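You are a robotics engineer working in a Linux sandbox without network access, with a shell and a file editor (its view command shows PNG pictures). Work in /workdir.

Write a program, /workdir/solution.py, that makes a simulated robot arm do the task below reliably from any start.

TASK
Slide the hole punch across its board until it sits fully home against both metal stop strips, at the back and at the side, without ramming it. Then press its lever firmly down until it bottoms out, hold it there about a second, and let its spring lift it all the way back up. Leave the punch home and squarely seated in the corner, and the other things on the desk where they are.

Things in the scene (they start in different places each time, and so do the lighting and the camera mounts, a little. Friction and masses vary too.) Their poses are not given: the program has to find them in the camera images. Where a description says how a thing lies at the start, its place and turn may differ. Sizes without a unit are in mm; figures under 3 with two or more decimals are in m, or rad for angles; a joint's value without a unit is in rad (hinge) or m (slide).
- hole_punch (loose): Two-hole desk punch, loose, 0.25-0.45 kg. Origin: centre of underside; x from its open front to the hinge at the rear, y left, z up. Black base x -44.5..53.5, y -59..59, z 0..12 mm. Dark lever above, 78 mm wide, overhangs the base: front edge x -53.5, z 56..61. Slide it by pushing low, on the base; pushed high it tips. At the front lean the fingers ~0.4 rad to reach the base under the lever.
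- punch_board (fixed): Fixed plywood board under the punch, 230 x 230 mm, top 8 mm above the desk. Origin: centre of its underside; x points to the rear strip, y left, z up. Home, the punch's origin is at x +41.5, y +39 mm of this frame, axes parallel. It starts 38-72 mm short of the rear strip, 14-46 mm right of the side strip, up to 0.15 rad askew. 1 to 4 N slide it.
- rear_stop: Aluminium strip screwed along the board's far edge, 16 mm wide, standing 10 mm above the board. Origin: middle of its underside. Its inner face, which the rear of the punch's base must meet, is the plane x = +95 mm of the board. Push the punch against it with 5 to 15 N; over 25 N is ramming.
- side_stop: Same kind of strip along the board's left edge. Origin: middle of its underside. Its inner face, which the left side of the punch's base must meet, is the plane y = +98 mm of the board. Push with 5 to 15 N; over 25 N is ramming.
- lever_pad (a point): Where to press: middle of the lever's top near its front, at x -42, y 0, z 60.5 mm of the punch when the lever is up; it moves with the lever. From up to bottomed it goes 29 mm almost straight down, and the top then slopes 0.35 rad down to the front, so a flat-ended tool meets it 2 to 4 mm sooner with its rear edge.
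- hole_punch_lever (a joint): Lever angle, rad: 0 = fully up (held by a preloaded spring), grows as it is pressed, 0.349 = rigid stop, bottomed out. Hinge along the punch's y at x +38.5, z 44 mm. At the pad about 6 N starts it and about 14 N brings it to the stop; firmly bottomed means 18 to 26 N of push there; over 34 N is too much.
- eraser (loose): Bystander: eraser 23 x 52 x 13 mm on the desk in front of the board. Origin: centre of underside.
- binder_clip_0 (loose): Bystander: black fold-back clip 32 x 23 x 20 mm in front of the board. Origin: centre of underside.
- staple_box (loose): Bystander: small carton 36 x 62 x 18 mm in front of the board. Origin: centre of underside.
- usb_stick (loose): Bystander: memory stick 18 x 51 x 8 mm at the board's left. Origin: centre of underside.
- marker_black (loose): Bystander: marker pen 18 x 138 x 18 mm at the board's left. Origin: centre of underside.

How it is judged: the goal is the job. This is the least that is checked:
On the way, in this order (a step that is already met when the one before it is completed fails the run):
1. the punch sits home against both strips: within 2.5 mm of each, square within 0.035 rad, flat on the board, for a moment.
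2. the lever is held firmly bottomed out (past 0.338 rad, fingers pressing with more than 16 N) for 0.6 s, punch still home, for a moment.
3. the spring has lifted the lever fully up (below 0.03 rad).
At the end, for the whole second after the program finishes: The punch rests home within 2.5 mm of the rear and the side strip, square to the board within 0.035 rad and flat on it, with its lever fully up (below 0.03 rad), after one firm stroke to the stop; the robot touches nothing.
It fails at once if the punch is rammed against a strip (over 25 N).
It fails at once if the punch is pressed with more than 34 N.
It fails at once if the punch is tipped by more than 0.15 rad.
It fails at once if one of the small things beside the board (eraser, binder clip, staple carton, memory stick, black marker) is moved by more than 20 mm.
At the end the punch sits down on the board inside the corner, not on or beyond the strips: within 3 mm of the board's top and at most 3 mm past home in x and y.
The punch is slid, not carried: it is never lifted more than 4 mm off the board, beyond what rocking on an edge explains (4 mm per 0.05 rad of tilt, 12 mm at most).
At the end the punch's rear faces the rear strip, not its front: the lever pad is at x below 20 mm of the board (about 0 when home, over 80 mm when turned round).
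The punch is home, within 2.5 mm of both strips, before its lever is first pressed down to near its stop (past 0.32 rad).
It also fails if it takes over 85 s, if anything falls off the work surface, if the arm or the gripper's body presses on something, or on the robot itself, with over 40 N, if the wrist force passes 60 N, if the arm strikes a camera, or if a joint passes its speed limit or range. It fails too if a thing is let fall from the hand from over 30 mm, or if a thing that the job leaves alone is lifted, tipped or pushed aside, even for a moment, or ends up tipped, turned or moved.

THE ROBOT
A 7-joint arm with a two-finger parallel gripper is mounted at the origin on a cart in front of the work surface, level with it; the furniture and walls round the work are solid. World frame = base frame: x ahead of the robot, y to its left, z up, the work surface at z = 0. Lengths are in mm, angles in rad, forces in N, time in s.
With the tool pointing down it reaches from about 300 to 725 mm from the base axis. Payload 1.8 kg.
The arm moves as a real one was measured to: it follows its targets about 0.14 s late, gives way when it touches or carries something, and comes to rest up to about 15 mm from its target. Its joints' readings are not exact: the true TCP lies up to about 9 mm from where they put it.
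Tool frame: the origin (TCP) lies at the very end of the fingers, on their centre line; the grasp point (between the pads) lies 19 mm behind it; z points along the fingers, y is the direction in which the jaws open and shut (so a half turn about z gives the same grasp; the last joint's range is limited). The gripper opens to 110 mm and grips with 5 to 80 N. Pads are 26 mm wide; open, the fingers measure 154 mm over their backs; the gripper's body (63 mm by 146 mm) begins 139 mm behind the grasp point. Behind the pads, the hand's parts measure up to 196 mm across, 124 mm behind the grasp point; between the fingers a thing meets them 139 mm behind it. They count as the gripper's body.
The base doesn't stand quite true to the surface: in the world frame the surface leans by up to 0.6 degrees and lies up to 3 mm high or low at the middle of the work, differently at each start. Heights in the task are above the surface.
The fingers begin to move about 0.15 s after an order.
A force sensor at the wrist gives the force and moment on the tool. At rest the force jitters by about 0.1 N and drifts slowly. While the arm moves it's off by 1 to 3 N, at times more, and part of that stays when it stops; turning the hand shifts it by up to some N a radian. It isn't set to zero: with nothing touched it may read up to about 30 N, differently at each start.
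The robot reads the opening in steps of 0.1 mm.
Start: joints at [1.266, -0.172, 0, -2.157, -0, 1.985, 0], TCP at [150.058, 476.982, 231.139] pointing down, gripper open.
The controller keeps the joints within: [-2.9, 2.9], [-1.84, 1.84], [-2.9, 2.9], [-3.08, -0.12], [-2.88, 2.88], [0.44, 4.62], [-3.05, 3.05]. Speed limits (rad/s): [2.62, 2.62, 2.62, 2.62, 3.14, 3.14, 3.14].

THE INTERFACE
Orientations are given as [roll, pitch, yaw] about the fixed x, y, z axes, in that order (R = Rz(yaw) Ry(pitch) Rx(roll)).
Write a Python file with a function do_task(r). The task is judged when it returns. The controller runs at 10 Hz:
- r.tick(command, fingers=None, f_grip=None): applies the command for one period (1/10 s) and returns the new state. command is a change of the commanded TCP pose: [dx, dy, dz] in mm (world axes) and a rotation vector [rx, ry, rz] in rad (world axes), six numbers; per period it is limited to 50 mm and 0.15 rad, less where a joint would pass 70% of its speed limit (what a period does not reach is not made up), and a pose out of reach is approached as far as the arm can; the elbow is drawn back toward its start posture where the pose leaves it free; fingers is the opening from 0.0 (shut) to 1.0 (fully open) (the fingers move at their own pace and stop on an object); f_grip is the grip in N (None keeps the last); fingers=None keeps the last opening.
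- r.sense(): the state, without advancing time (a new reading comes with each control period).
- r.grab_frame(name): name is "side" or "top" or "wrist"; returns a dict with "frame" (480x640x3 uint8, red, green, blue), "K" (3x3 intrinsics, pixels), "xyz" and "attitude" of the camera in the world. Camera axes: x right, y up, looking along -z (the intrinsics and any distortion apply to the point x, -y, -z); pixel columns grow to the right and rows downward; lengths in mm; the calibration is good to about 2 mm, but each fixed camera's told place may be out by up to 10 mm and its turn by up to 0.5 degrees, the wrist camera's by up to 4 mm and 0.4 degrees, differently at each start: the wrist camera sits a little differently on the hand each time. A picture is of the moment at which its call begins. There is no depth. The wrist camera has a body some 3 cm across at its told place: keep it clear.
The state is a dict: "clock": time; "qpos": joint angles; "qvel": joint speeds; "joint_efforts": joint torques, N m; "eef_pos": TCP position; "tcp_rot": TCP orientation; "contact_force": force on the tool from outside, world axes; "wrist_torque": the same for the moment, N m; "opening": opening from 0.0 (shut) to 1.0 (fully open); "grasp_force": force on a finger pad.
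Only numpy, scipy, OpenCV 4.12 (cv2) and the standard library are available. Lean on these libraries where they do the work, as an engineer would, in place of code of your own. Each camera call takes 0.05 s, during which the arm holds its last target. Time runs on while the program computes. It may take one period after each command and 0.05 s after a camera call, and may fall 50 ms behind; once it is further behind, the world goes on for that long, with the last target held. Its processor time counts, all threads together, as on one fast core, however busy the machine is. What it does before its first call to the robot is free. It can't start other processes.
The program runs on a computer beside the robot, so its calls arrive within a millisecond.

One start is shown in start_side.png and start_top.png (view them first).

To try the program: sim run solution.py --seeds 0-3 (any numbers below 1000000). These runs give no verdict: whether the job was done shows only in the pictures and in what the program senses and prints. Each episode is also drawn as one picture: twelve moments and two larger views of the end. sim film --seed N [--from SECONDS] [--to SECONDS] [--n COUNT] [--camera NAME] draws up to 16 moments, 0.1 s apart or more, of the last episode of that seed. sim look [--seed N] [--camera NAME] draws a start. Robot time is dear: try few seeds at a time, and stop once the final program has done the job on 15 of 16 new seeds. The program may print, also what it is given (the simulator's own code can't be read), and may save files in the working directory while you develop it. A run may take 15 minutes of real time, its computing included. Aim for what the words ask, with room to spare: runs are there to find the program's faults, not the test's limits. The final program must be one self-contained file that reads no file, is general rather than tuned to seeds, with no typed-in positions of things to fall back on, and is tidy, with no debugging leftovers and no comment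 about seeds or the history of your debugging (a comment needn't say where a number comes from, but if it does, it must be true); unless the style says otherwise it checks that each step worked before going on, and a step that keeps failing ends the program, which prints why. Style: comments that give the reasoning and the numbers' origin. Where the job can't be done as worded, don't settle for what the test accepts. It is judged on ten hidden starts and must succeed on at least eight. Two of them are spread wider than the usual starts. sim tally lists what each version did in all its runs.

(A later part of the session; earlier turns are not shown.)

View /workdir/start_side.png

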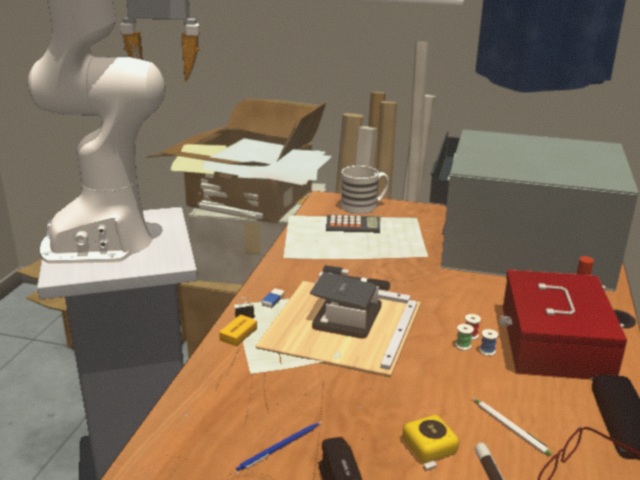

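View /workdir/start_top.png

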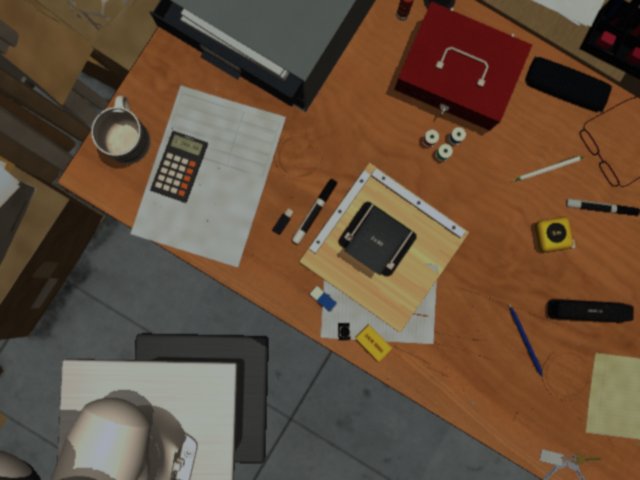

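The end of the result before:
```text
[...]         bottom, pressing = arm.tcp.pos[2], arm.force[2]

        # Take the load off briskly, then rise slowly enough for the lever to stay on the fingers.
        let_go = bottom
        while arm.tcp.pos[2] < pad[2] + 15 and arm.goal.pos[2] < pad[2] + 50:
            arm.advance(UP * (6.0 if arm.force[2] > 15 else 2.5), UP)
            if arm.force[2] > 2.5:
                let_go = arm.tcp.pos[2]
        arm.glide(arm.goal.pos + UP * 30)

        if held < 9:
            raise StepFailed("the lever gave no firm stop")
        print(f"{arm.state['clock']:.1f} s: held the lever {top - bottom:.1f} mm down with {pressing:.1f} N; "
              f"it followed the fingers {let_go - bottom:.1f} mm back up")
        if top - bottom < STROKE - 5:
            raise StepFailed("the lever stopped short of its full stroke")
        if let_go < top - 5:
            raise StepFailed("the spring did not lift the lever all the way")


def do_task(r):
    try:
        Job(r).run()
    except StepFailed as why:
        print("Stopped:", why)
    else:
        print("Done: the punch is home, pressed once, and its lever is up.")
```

```bash
cd /workdir; sim run solution.py --seeds 100-107 | tee dev/f1.txt | grep -v "printed"
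```

```text
seed 100: ran (47.36 s, 0.36 s of it while the program computed)
  peaks (forces smoothed over 0.04 s; joint_speed as a share of its limit): {'wrist_N': 23.06, 'joint_speed': 0.45}
    5.6 s: gap 39.1 mm at the rear, 27.9 mm at the side, 0.122 rad askew
    15.1 s: push to the side strip ended at 11.6 N, +4.0 mm from the camera's estimate
    18.5 s: gap 34.4 mm at the rear, 0.2 mm at the side, -0.001 rad askew
    30.8 s: push to the rear strip ended at 11.8 N, +4.4 mm from the camera's estimate
    34.6 s: gap -0.2 mm at the rear, 0.5 mm at the side, -0.002 rad askew
    44.3 s: held the lever 28.6 mm down with 20.0 N; it followed the fingers 27.9 mm back up
    46.0 s: gap -0.2 mm at the rear, 0.4 mm at the side, -0.002 rad askew
    Done: the punch is home, pressed once, and its lever is up.
seed 101: ran (49.14 s, 0.34 s of it while the program computed)
  peaks (forces smoothed over 0.04 s; joint_speed as a share of its limit): {'wrist_N': 22.83, 'joint_speed': 0.45}
    5.4 s: gap 62.1 mm at the rear, 16.9 mm at the side, -0.043 rad askew
    15.7 s: push to the side strip ended at 11.5 N, +3.7 mm from the camera's estimate
    19.5 s: gap 63.8 mm at the rear, 0.1 mm at the side, -0.005 rad askew
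    32.7 s: push to the rear strip ended at 11.5 N, +3.5 mm from the camera's estimate
    36.5 s: gap 0.0 mm at the rear, 0.2 mm at the side, 0.002 rad askew
    46.1 s: held the lever 28.4 mm down with 20.6 N; it followed the fingers 28.1 mm back up
    47.8 s: gap 0.1 mm at the rear, 0.3 mm at the side, 0.004 rad askew
    Done: the punch is home, pressed once, and its lever is up.
seed 102: ran (53.6 s, 0.5 s of it while the program computed)
  peaks (forces smoothed over 0.04 s; joint_speed as a share of its limit): {'wrist_N': 22.18, 'joint_speed': 0.43}
    5.7 s: gap 48.9 mm at the rear, 31.8 mm at the side, 0.021 rad askew
    17.5 s: push to the side strip ended at 11.4 N, -0.9 mm from the camera's estimate
    21.3 s: gap 46.9 mm at the rear, -0.1 mm at the side, -0.001 rad askew
    33.3 s: push to the rear strip ended at 12.2 N, -0.1 mm from the camera's estimate
    38.5 s: gap -0.1 mm at the rear, 0.4 mm at the side, 0.001 rad askew
    49.4 s: held the lever 28.1 mm down with 21.0 N; it followed the fingers 28.0 mm back up
    52.2 s: gap -0.1 mm at the rear, 0.5 mm at the side, 0.003 rad askew
    Done: the punch is home, pressed once, and its lever is up.
seed 103: ran (50.29 s, 0.39 s of it while the program computed)
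  peaks (forces smoothed over 0.04 s; joint_speed as a share of its limit): {'wrist_N': 22.57, 'joint_speed': 0.44}
    5.2 s: gap 43.6 mm at the rear, 43.4 mm at the side, 0.051 rad askew
    18.4 s: push to the side strip ended at 11.3 N, +2.9 mm from the camera's estimate
    21.8 s: gap 41.1 mm at the rear, -0.1 mm at the side, -0.004 rad askew
    33.9 s: push to the rear strip ended at 11.0 N, +3.6 mm from the camera's estimate
    37.7 s: gap 0.0 mm at the rear, 0.5 mm at the side, 0.002 rad askew
    47.5 s: held the lever 28.1 mm down with 21.2 N; it followed the fingers 26.6 mm back up
    48.9 s: gap 0.0 mm at the rear, 0.4 mm at the side, 0.001 rad askew
    Done: the punch is home, pressed once, and its lever is up.
seed 104: ran (48.33 s, 0.43 s of it while the program computed)
  peaks (forces smoothed over 0.04 s; joint_speed as a share of its limit): {'wrist_N': 23.53, 'joint_speed': 0.49}
    5.2 s: gap 59.5 mm at the rear, 23.1 mm at the side, -0.023 rad askew
    15.6 s: push to the side strip ended at 11.4 N, +2.2 mm from the camera's estimate
    18.9 s: gap 59.9 mm at the rear, 0.9 mm at the side, 0.003 rad askew
    32.1 s: push to the rear strip ended at 12.8 N, +3.3 mm from the camera's estimate
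    35.9 s: gap 0.0 mm at the rear, 0.4 mm at the side, -0.002 rad askew
    45.6 s: held the lever 28.6 mm down with 20.9 N; it followed the fingers 28.3 mm back up
    47.0 s: gap -0.0 mm at the rear, 0.6 mm at the side, -0.002 rad askew
    Done: the punch is home, pressed once, and its lever is up.
seed 105: ran (50.15 s, 0.35 s of it while the program computed)
  peaks (forces smoothed over 0.04 s; joint_speed as a share of its limit): {'wrist_N': 21.79, 'joint_speed': 0.45}
    5.6 s: gap 50.3 mm at the rear, 26.2 mm at the side, 0.050 rad askew
    17.6 s: push to the side strip ended at 11.4 N, +0.5 mm from the camera's estimate
    21.4 s: gap 49.1 mm at the rear, -0.1 mm at the side, -0.003 rad askew
    33.6 s: push to the rear strip ended at 11.9 N, +0.4 mm from the camera's estimate
    37.4 s: gap 0.0 mm at the rear, 0.1 mm at the side, 0.003 rad askew
    47.4 s: held the lever 28.3 mm down with 20.7 N; it followed the fingers 27.8 mm back up
    48.8 s: gap -0.1 mm at the rear, 0.1 mm at the side, 0.003 rad askew
    Done: the punch is home, pressed once, and its lever is up.
seed 106: ran (49.9 s, 0.3 s of it while the program computed)
  peaks (forces smoothed over 0.04 s; joint_speed as a share of its limit): {'wrist_N': 22.58, 'joint_speed': 0.44}
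    5.3 s: gap 39.4 mm at the rear, 41.8 mm at the side, -0.090 rad askew
    17.8 s: push to the side strip ended at 11.1 N, +1.0 mm from the camera's estimate
    21.2 s: gap 39.4 mm at the rear, -0.2 mm at the side, -0.003 rad askew
    33.4 s: push to the rear strip ended at 12.7 N, +1.5 mm from the camera's estimate
    37.2 s: gap -0.1 mm at the rear, 0.5 mm at the side, 0.001 rad askew
    47.1 s: held the lever 28.2 mm down with 21.2 N; it followed the fingers 27.3 mm back up
    48.5 s: gap -0.0 mm at the rear, 0.3 mm at the side, 0.002 rad askew
    Done: the punch is home, pressed once, and its lever is up.
seed 107: ran (49.86 s, 0.36 s of it while the program computed)
  peaks (forces smoothed over 0.04 s; joint_speed as a share of its limit): {'wrist_N': 22.42, 'joint_speed': 0.42}
    5.3 s: gap 55.6 mm at the rear, 44.0 mm at the side, 0.147 rad askew
    17.7 s: push to the side strip ended at 11.3 N, +0.5 mm from the camera's estimate
    21.5 s: gap 48.8 mm at the rear, 0.2 mm at the side, 0.001 rad askew
    33.3 s: push to the rear strip ended at 11.5 N, +0.3 mm from the camera's estimate
    37.1 s: gap 0.2 mm at the rear, 0.2 mm at the side, 0.003 rad askew
    47.1 s: held the lever 28.3 mm down with 21.2 N; it followed the fingers 28.7 mm back up
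    48.5 s: gap 0.2 mm at the rear, 0.1 mm at the side, 0.004 rad askew
    Done: the punch is home, pressed once, and its lever is up.
seed 100 drawn, picture: /workdir/pics/film_29_100.png
seed 101 drawn, picture: /workdir/pics/film_29_101.png
seed 102 drawn, picture: /workdir/pics/film_29_102.png
seed 103 drawn, picture: /workdir/pics/film_29_103.png
seed 104 drawn, picture: /workdir/pics/film_29_104.png
seed 105 drawn, picture: /workdir/pics/film_29_105.png
seed 106 drawn, picture: /workdir/pics/film_29_106.png
seed 107 drawn, picture: /workdir/pics/film_29_107.png
8 run
```

```bash
cd /workdir; sim run solution.py --seeds 108-115 | tee dev/f2.txt | grep -v "printed"
```

View /workdir/pics/film_29_102.png

```text
seed 108: ran (49.68 s, 0.38 s of it while the program computed)
  peaks (forces smoothed over 0.04 s; joint_speed as a share of its limit): {'wrist_N': 23.41, 'joint_speed': 0.46}
    5.4 s: gap 64.2 mm at the rear, 44.5 mm at the side, 0.119 rad askew
    16.8 s: push to the side strip ended at 11.4 N, +3.0 mm from the camera's estimate
    20.1 s: gap 57.6 mm at the rear, 0.6 mm at the side, 0.000 rad askew
    33.3 s: push to the rear strip ended at 12.6 N, +3.4 mm from the camera's estimate
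    37.1 s: gap 0.0 mm at the rear, 0.5 mm at the side, 0.000 rad askew
    46.6 s: held the lever 28.4 mm down with 20.2 N; it followed the fingers 28.5 mm back up
    48.3 s: gap 0.0 mm at the rear, 0.6 mm at the side, -0.004 rad askew
    Done: the punch is home, pressed once, and its lever is up.
seed 109: ran (50.0 s, 0.5 s of it while the program computed)
  peaks (forces smoothed over 0.04 s; joint_speed as a share of its limit): {'wrist_N': 22.54, 'joint_speed': 0.44}
    5.7 s: gap 51.4 mm at the rear, 40.6 mm at the side, 0.003 rad askew
    17.3 s: push to the side strip ended at 11.3 N, -0.3 mm from the camera's estimate
    21.1 s: gap 51.9 mm at the rear, -0.0 mm at the side, -0.003 rad askew
    33.8 s: push to the rear strip ended at 12.7 N, -0.1 mm from the camera's estimate
    37.5 s: gap 0.2 mm at the rear, 0.4 mm at the side, 0.003 rad askew
    47.2 s: held the lever 28.4 mm down with 21.1 N; it followed the fingers 27.9 mm back up
    48.6 s: gap 0.1 mm at the rear, 0.4 mm at the side, 0.003 rad askew
    Done: the punch is home, pressed once, and its lever is up.
seed 110: ran (49.61 s, 0.41 s of it while the program computed)
  peaks (forces smoothed over 0.04 s; joint_speed as a share of its limit): {'wrist_N': 22.71, 'joint_speed': 0.44}
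    5.5 s: gap 64.1 mm at the rear, 18.4 mm at the side, 0.059 rad askew
    16.1 s: push to the side strip ended at 10.9 N, +3.3 mm from the camera's estimate
    19.9 s: gap 61.4 mm at the rear, -0.1 mm at the side, 0.000 rad askew
    33.2 s: push to the rear strip ended at 12.6 N, +3.2 mm from the camera's estimate
    37.0 s: gap -0.1 mm at the rear, 0.1 mm at the side, 0.001 rad askew
    46.8 s: held the lever 28.4 mm down with 20.4 N; it followed the fingers 28.0 mm back up
    48.2 s: gap -0.0 mm at the rear, 0.1 mm at the side, 0.000 rad askew
    Done: the punch is home, pressed once, and its lever is up.
seed 111: ran (47.15 s, 0.35 s of it while the program computed)
  peaks (forces smoothed over 0.04 s; joint_speed as a share of its limit): {'wrist_N': 22.54, 'joint_speed': 0.42}
    5.5 s: gap 45.6 mm at the rear, 42.8 mm at the side, 0.140 rad askew
    15.5 s: push to the side strip ended at 11.2 N, +2.0 mm from the camera's estimate
    18.9 s: gap 39.9 mm at the rear, 0.1 mm at the side, -0.000 rad askew
    30.9 s: push to the rear strip ended at 11.1 N, +2.2 mm from the camera's estimate
    34.7 s: gap -0.0 mm at the rear, 0.2 mm at the side, 0.005 rad askew
    44.4 s: held the lever 28.6 mm down with 21.2 N; it followed the fingers 27.5 mm back up
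    45.8 s: gap -0.1 mm at the rear, 0.4 mm at the side, 0.004 rad askew
    Done: the punch is home, pressed once, and its lever is up.
seed 112: ran (48.25 s, 0.45 s of it while the program computed)
  peaks (forces smoothed over 0.04 s; joint_speed as a share of its limit): {'wrist_N': 23.52, 'joint_speed': 0.49}
    5.1 s: gap 69.8 mm at the rear, 30.9 mm at the side, -0.069 rad askew
    14.6 s: push to the side strip ended at 11.4 N, -0.1 mm from the camera's estimate
    18.3 s: gap 74.9 mm at the rear, 0.1 mm at the side, 0.002 rad askew
    32.0 s: push to the rear strip ended at 12.0 N, +0.6 mm from the camera's estimate
    35.8 s: gap 0.2 mm at the rear, 0.3 mm at the side, 0.002 rad askew
    45.5 s: held the lever 28.3 mm down with 21.0 N; it followed the fingers 26.9 mm back up
    46.9 s: gap 0.1 mm at the rear, 0.4 mm at the side, 0.001 rad askew
    Done: the punch is home, pressed once, and its lever is up.
seed 113: ran (48.26 s, 0.56 s of it while the program computed)
  peaks (forces smoothed over 0.04 s; joint_speed as a share of its limit): {'wrist_N': 21.99, 'joint_speed': 0.48}
    5.7 s: gap 56.7 mm at the rear, 14.7 mm at the side, -0.099 rad askew
    15.4 s: push to the side strip ended at 11.4 N, -2.5 mm from the camera's estimate
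    19.2 s: gap 61.5 mm at the rear, 0.5 mm at the side, 0.001 rad askew
    31.7 s: push to the rear strip ended at 12.6 N, -2.6 mm from the camera's estimate
    35.5 s: gap 0.1 mm at the rear, 0.5 mm at the side, 0.003 rad askew
    45.5 s: held the lever 28.4 mm down with 20.8 N; it followed the fingers 27.7 mm back up
    46.9 s: gap 0.1 mm at the rear, 0.5 mm at the side, 0.001 rad askew
    Done: the punch is home, pressed once, and its lever is up.
seed 114: ran (48.25 s, 0.35 s of it while the program computed)
  peaks (forces smoothed over 0.04 s; joint_speed as a share of its limit): {'wrist_N': 22.33, 'joint_speed': 0.47}
    5.6 s: gap 51.5 mm at the rear, 26.1 mm at the side, 0.003 rad askew
    16.0 s: push to the side strip ended at 11.2 N, +1.7 mm from the camera's estimate
    19.8 s: gap 50.6 mm at the rear, -0.3 mm at the side, -0.005 rad askew
    32.2 s: push to the rear strip ended at 13.0 N, +1.7 mm from the camera's estimate
    36.0 s: gap 0.0 mm at the rear, 0.2 mm at the side, -0.001 rad askew
    45.5 s: held the lever 28.5 mm down with 20.9 N; it followed the fingers 27.1 mm back up
    46.9 s: gap 0.1 mm at the rear, 0.3 mm at the side, -0.000 rad askew
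    Done: the punch is home, pressed once, and its lever is up.
seed 115: ran (47.95 s, 0.35 s of it while the program computed)
  peaks (forces smoothed over 0.04 s; joint_speed as a share of its limit): {'wrist_N': 22.13, 'joint_speed': 0.42}
    5.4 s: gap 72.2 mm at the rear, 42.8 mm at the side, -0.026 rad askew
    15.1 s: push to the side strip ended at 11.3 N, -2.3 mm from the camera's estimate
    18.9 s: gap 71.5 mm at the rear, 0.0 mm at the side, -0.003 rad askew
    31.6 s: push to the rear strip ended at 12.5 N, -1.9 mm from the camera's estimate
    35.5 s: gap 0.1 mm at the rear, 0.4 mm at the side, 0.003 rad askew
    45.2 s: held the lever 28.1 mm down with 21.1 N; it followed the fingers 28.5 mm back up
    46.6 s: gap 0.2 mm at the rear, 0.4 mm at the side, 0.001 rad askew
    Done: the punch is home, pressed once, and its lever is up.
seed 108 drawn, picture: /workdir/pics/film_37_108.png
seed 109 drawn, picture: /workdir/pics/film_37_109.png
seed 110 drawn, picture: /workdir/pics/film_37_110.png
seed 111 drawn, picture: /workdir/pics/film_37_111.png
seed 112 drawn, picture: /workdir/pics/film_37_112.png
seed 113 drawn, picture: /workdir/pics/film_37_113.png
seed 114 drawn, picture: /workdir/pics/film_37_114.png
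seed 115 drawn, picture: /workdir/pics/film_37_115.png
8 run
```

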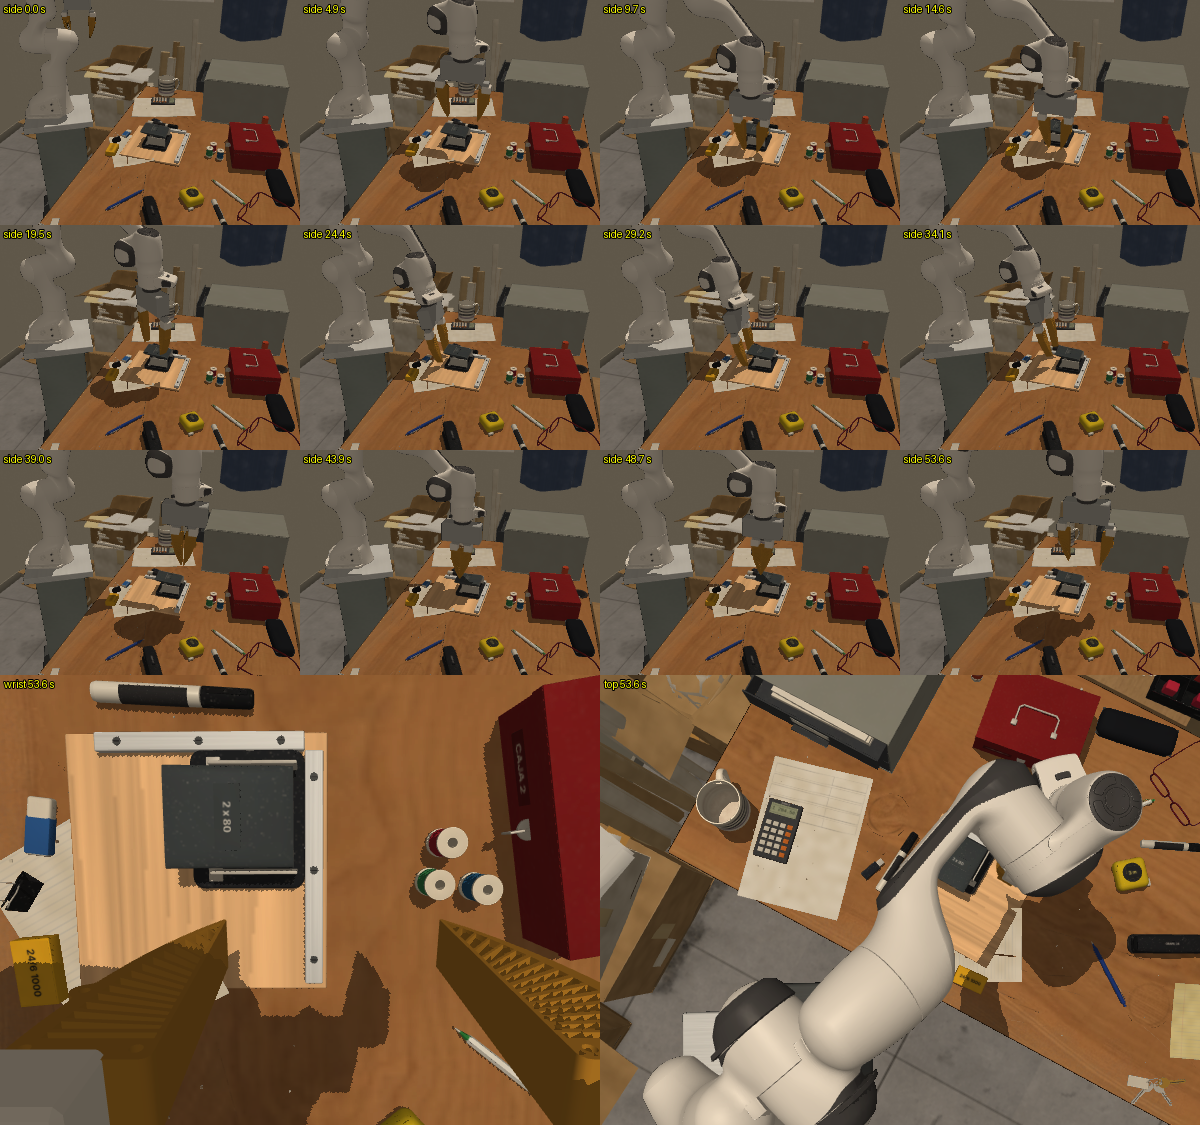

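```bash
cd /workdir; python3 -c "
import cv2,glob,numpy as np
f=sorted(glob.glob('pics/film_*_1[01][0-9].png'),key=lambda s:s[-7:]);print(len(f))
im=[cv2.imread(x)[675:1035,:440] for x in f]
cv2.imwrite('dev/m.png',np.vstack([np.hstack(im[i:i+4]) for i in range(0,16,4)]))"; sim tally | cut -c1-200 | tail -40; grep -n "open(\|seed" solution.py
```

View /workdir/dev/m.png

```text
16
version 1, dev/p0.py: 1 runs, on seeds 0; peak wrist force 0 N, highest fall 0 mm, largest shift of a thing to be left alone 0 mm
version 2, dev/p1.py: 1 runs, on seeds 0; peak wrist force 13 N, highest fall 0 mm, largest shift of a thing to be left alone 0 mm
version 3, dev/wrap.py: 18 runs, on seeds 0-10; peak wrist force 24 N, highest fall 0 mm, largest shift of a thing to be left alone 0 mm
version 4, dev/wrap_short.py: 1 runs, on seeds 0; peak wrist force 16 N, highest fall 0 mm, largest shift of a thing to be left alone 0 mm
version 5, solution.py as it stands: 16 runs, on seeds 100-115; peak wrist force 24 N, highest fall 0 mm, largest shift of a thing to be left alone 0 mm
```

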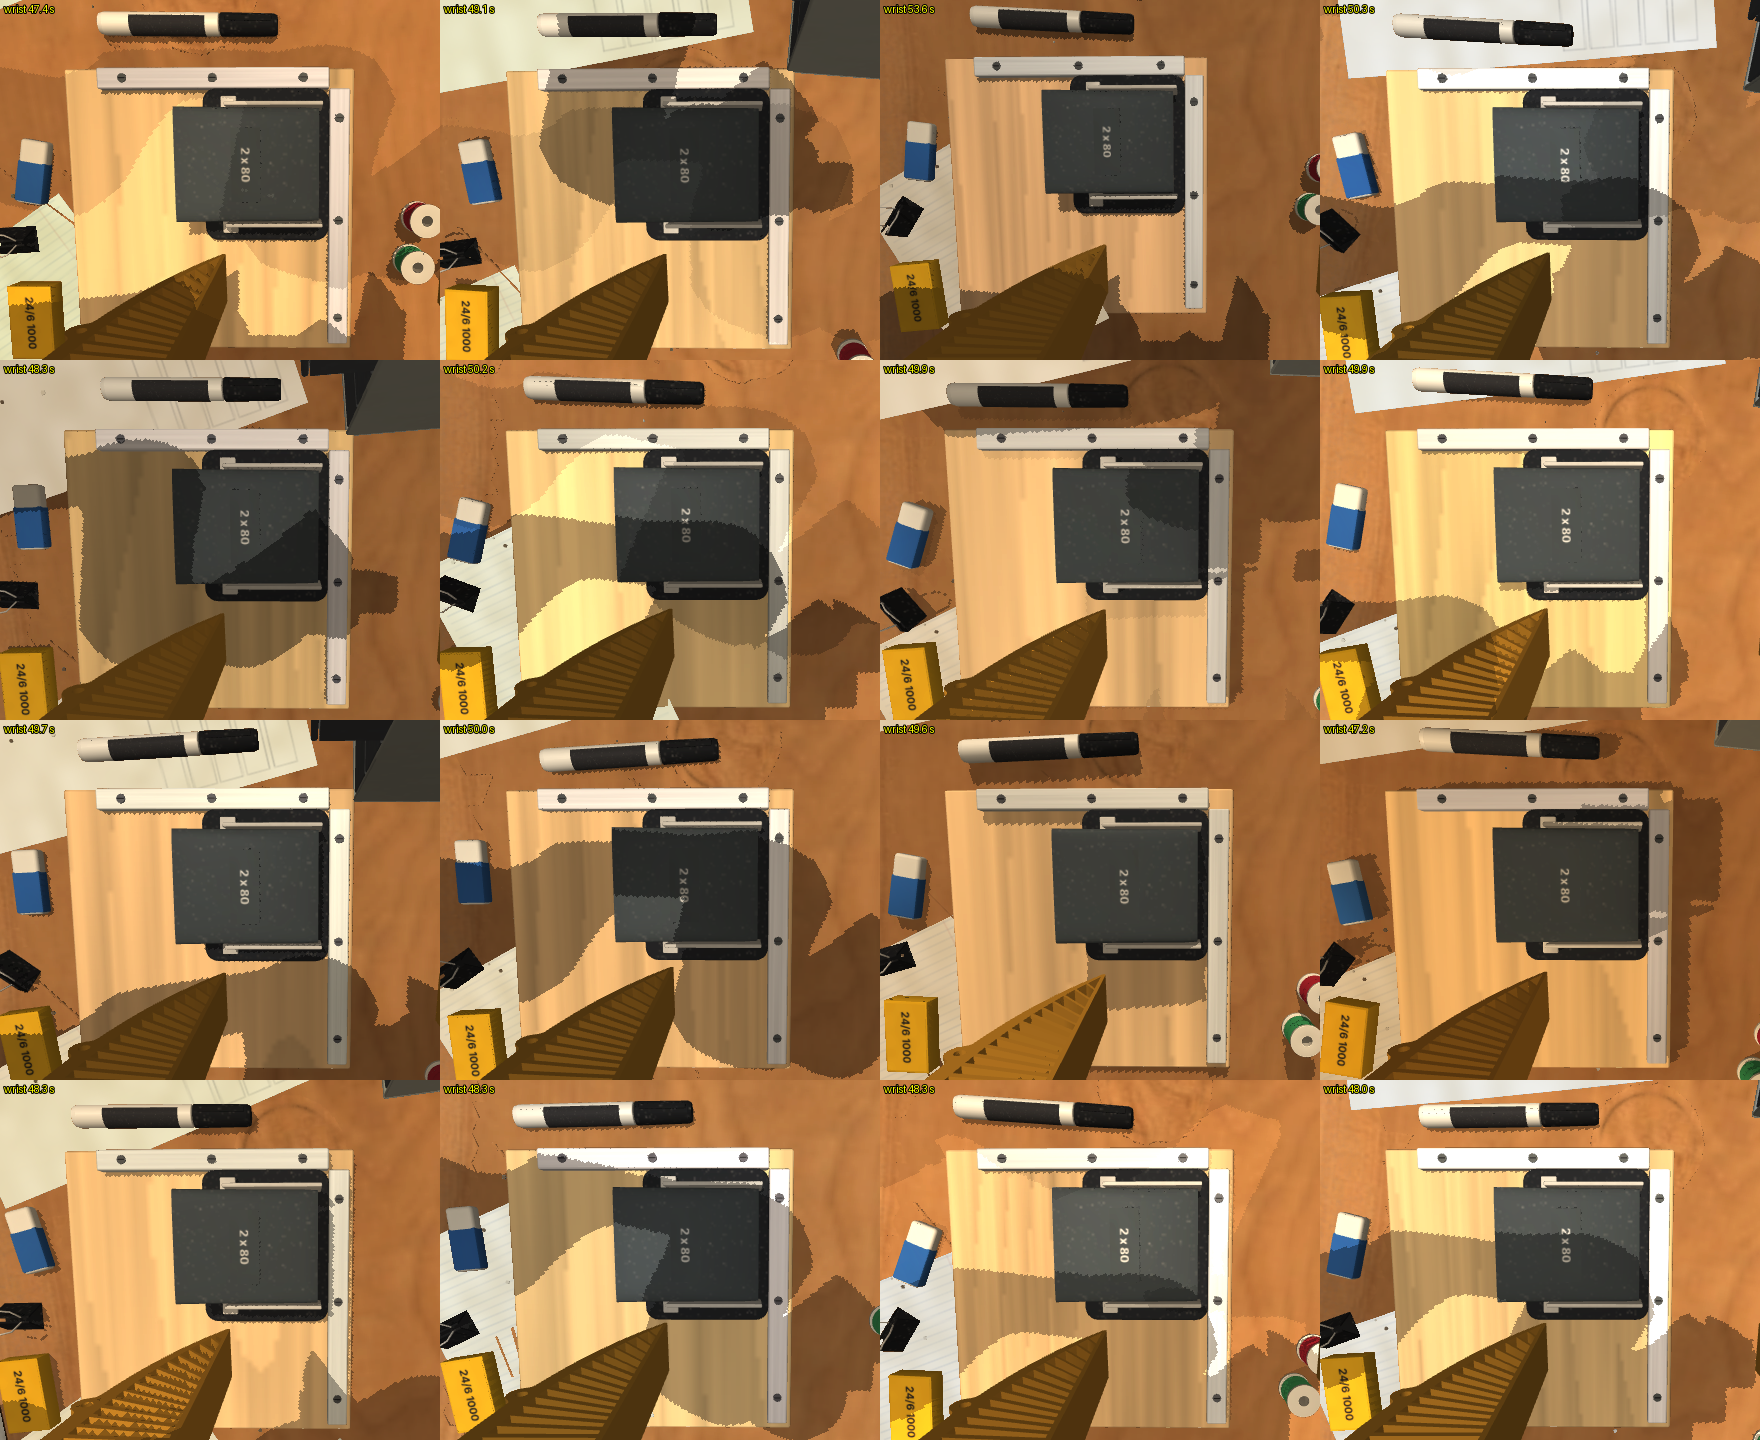

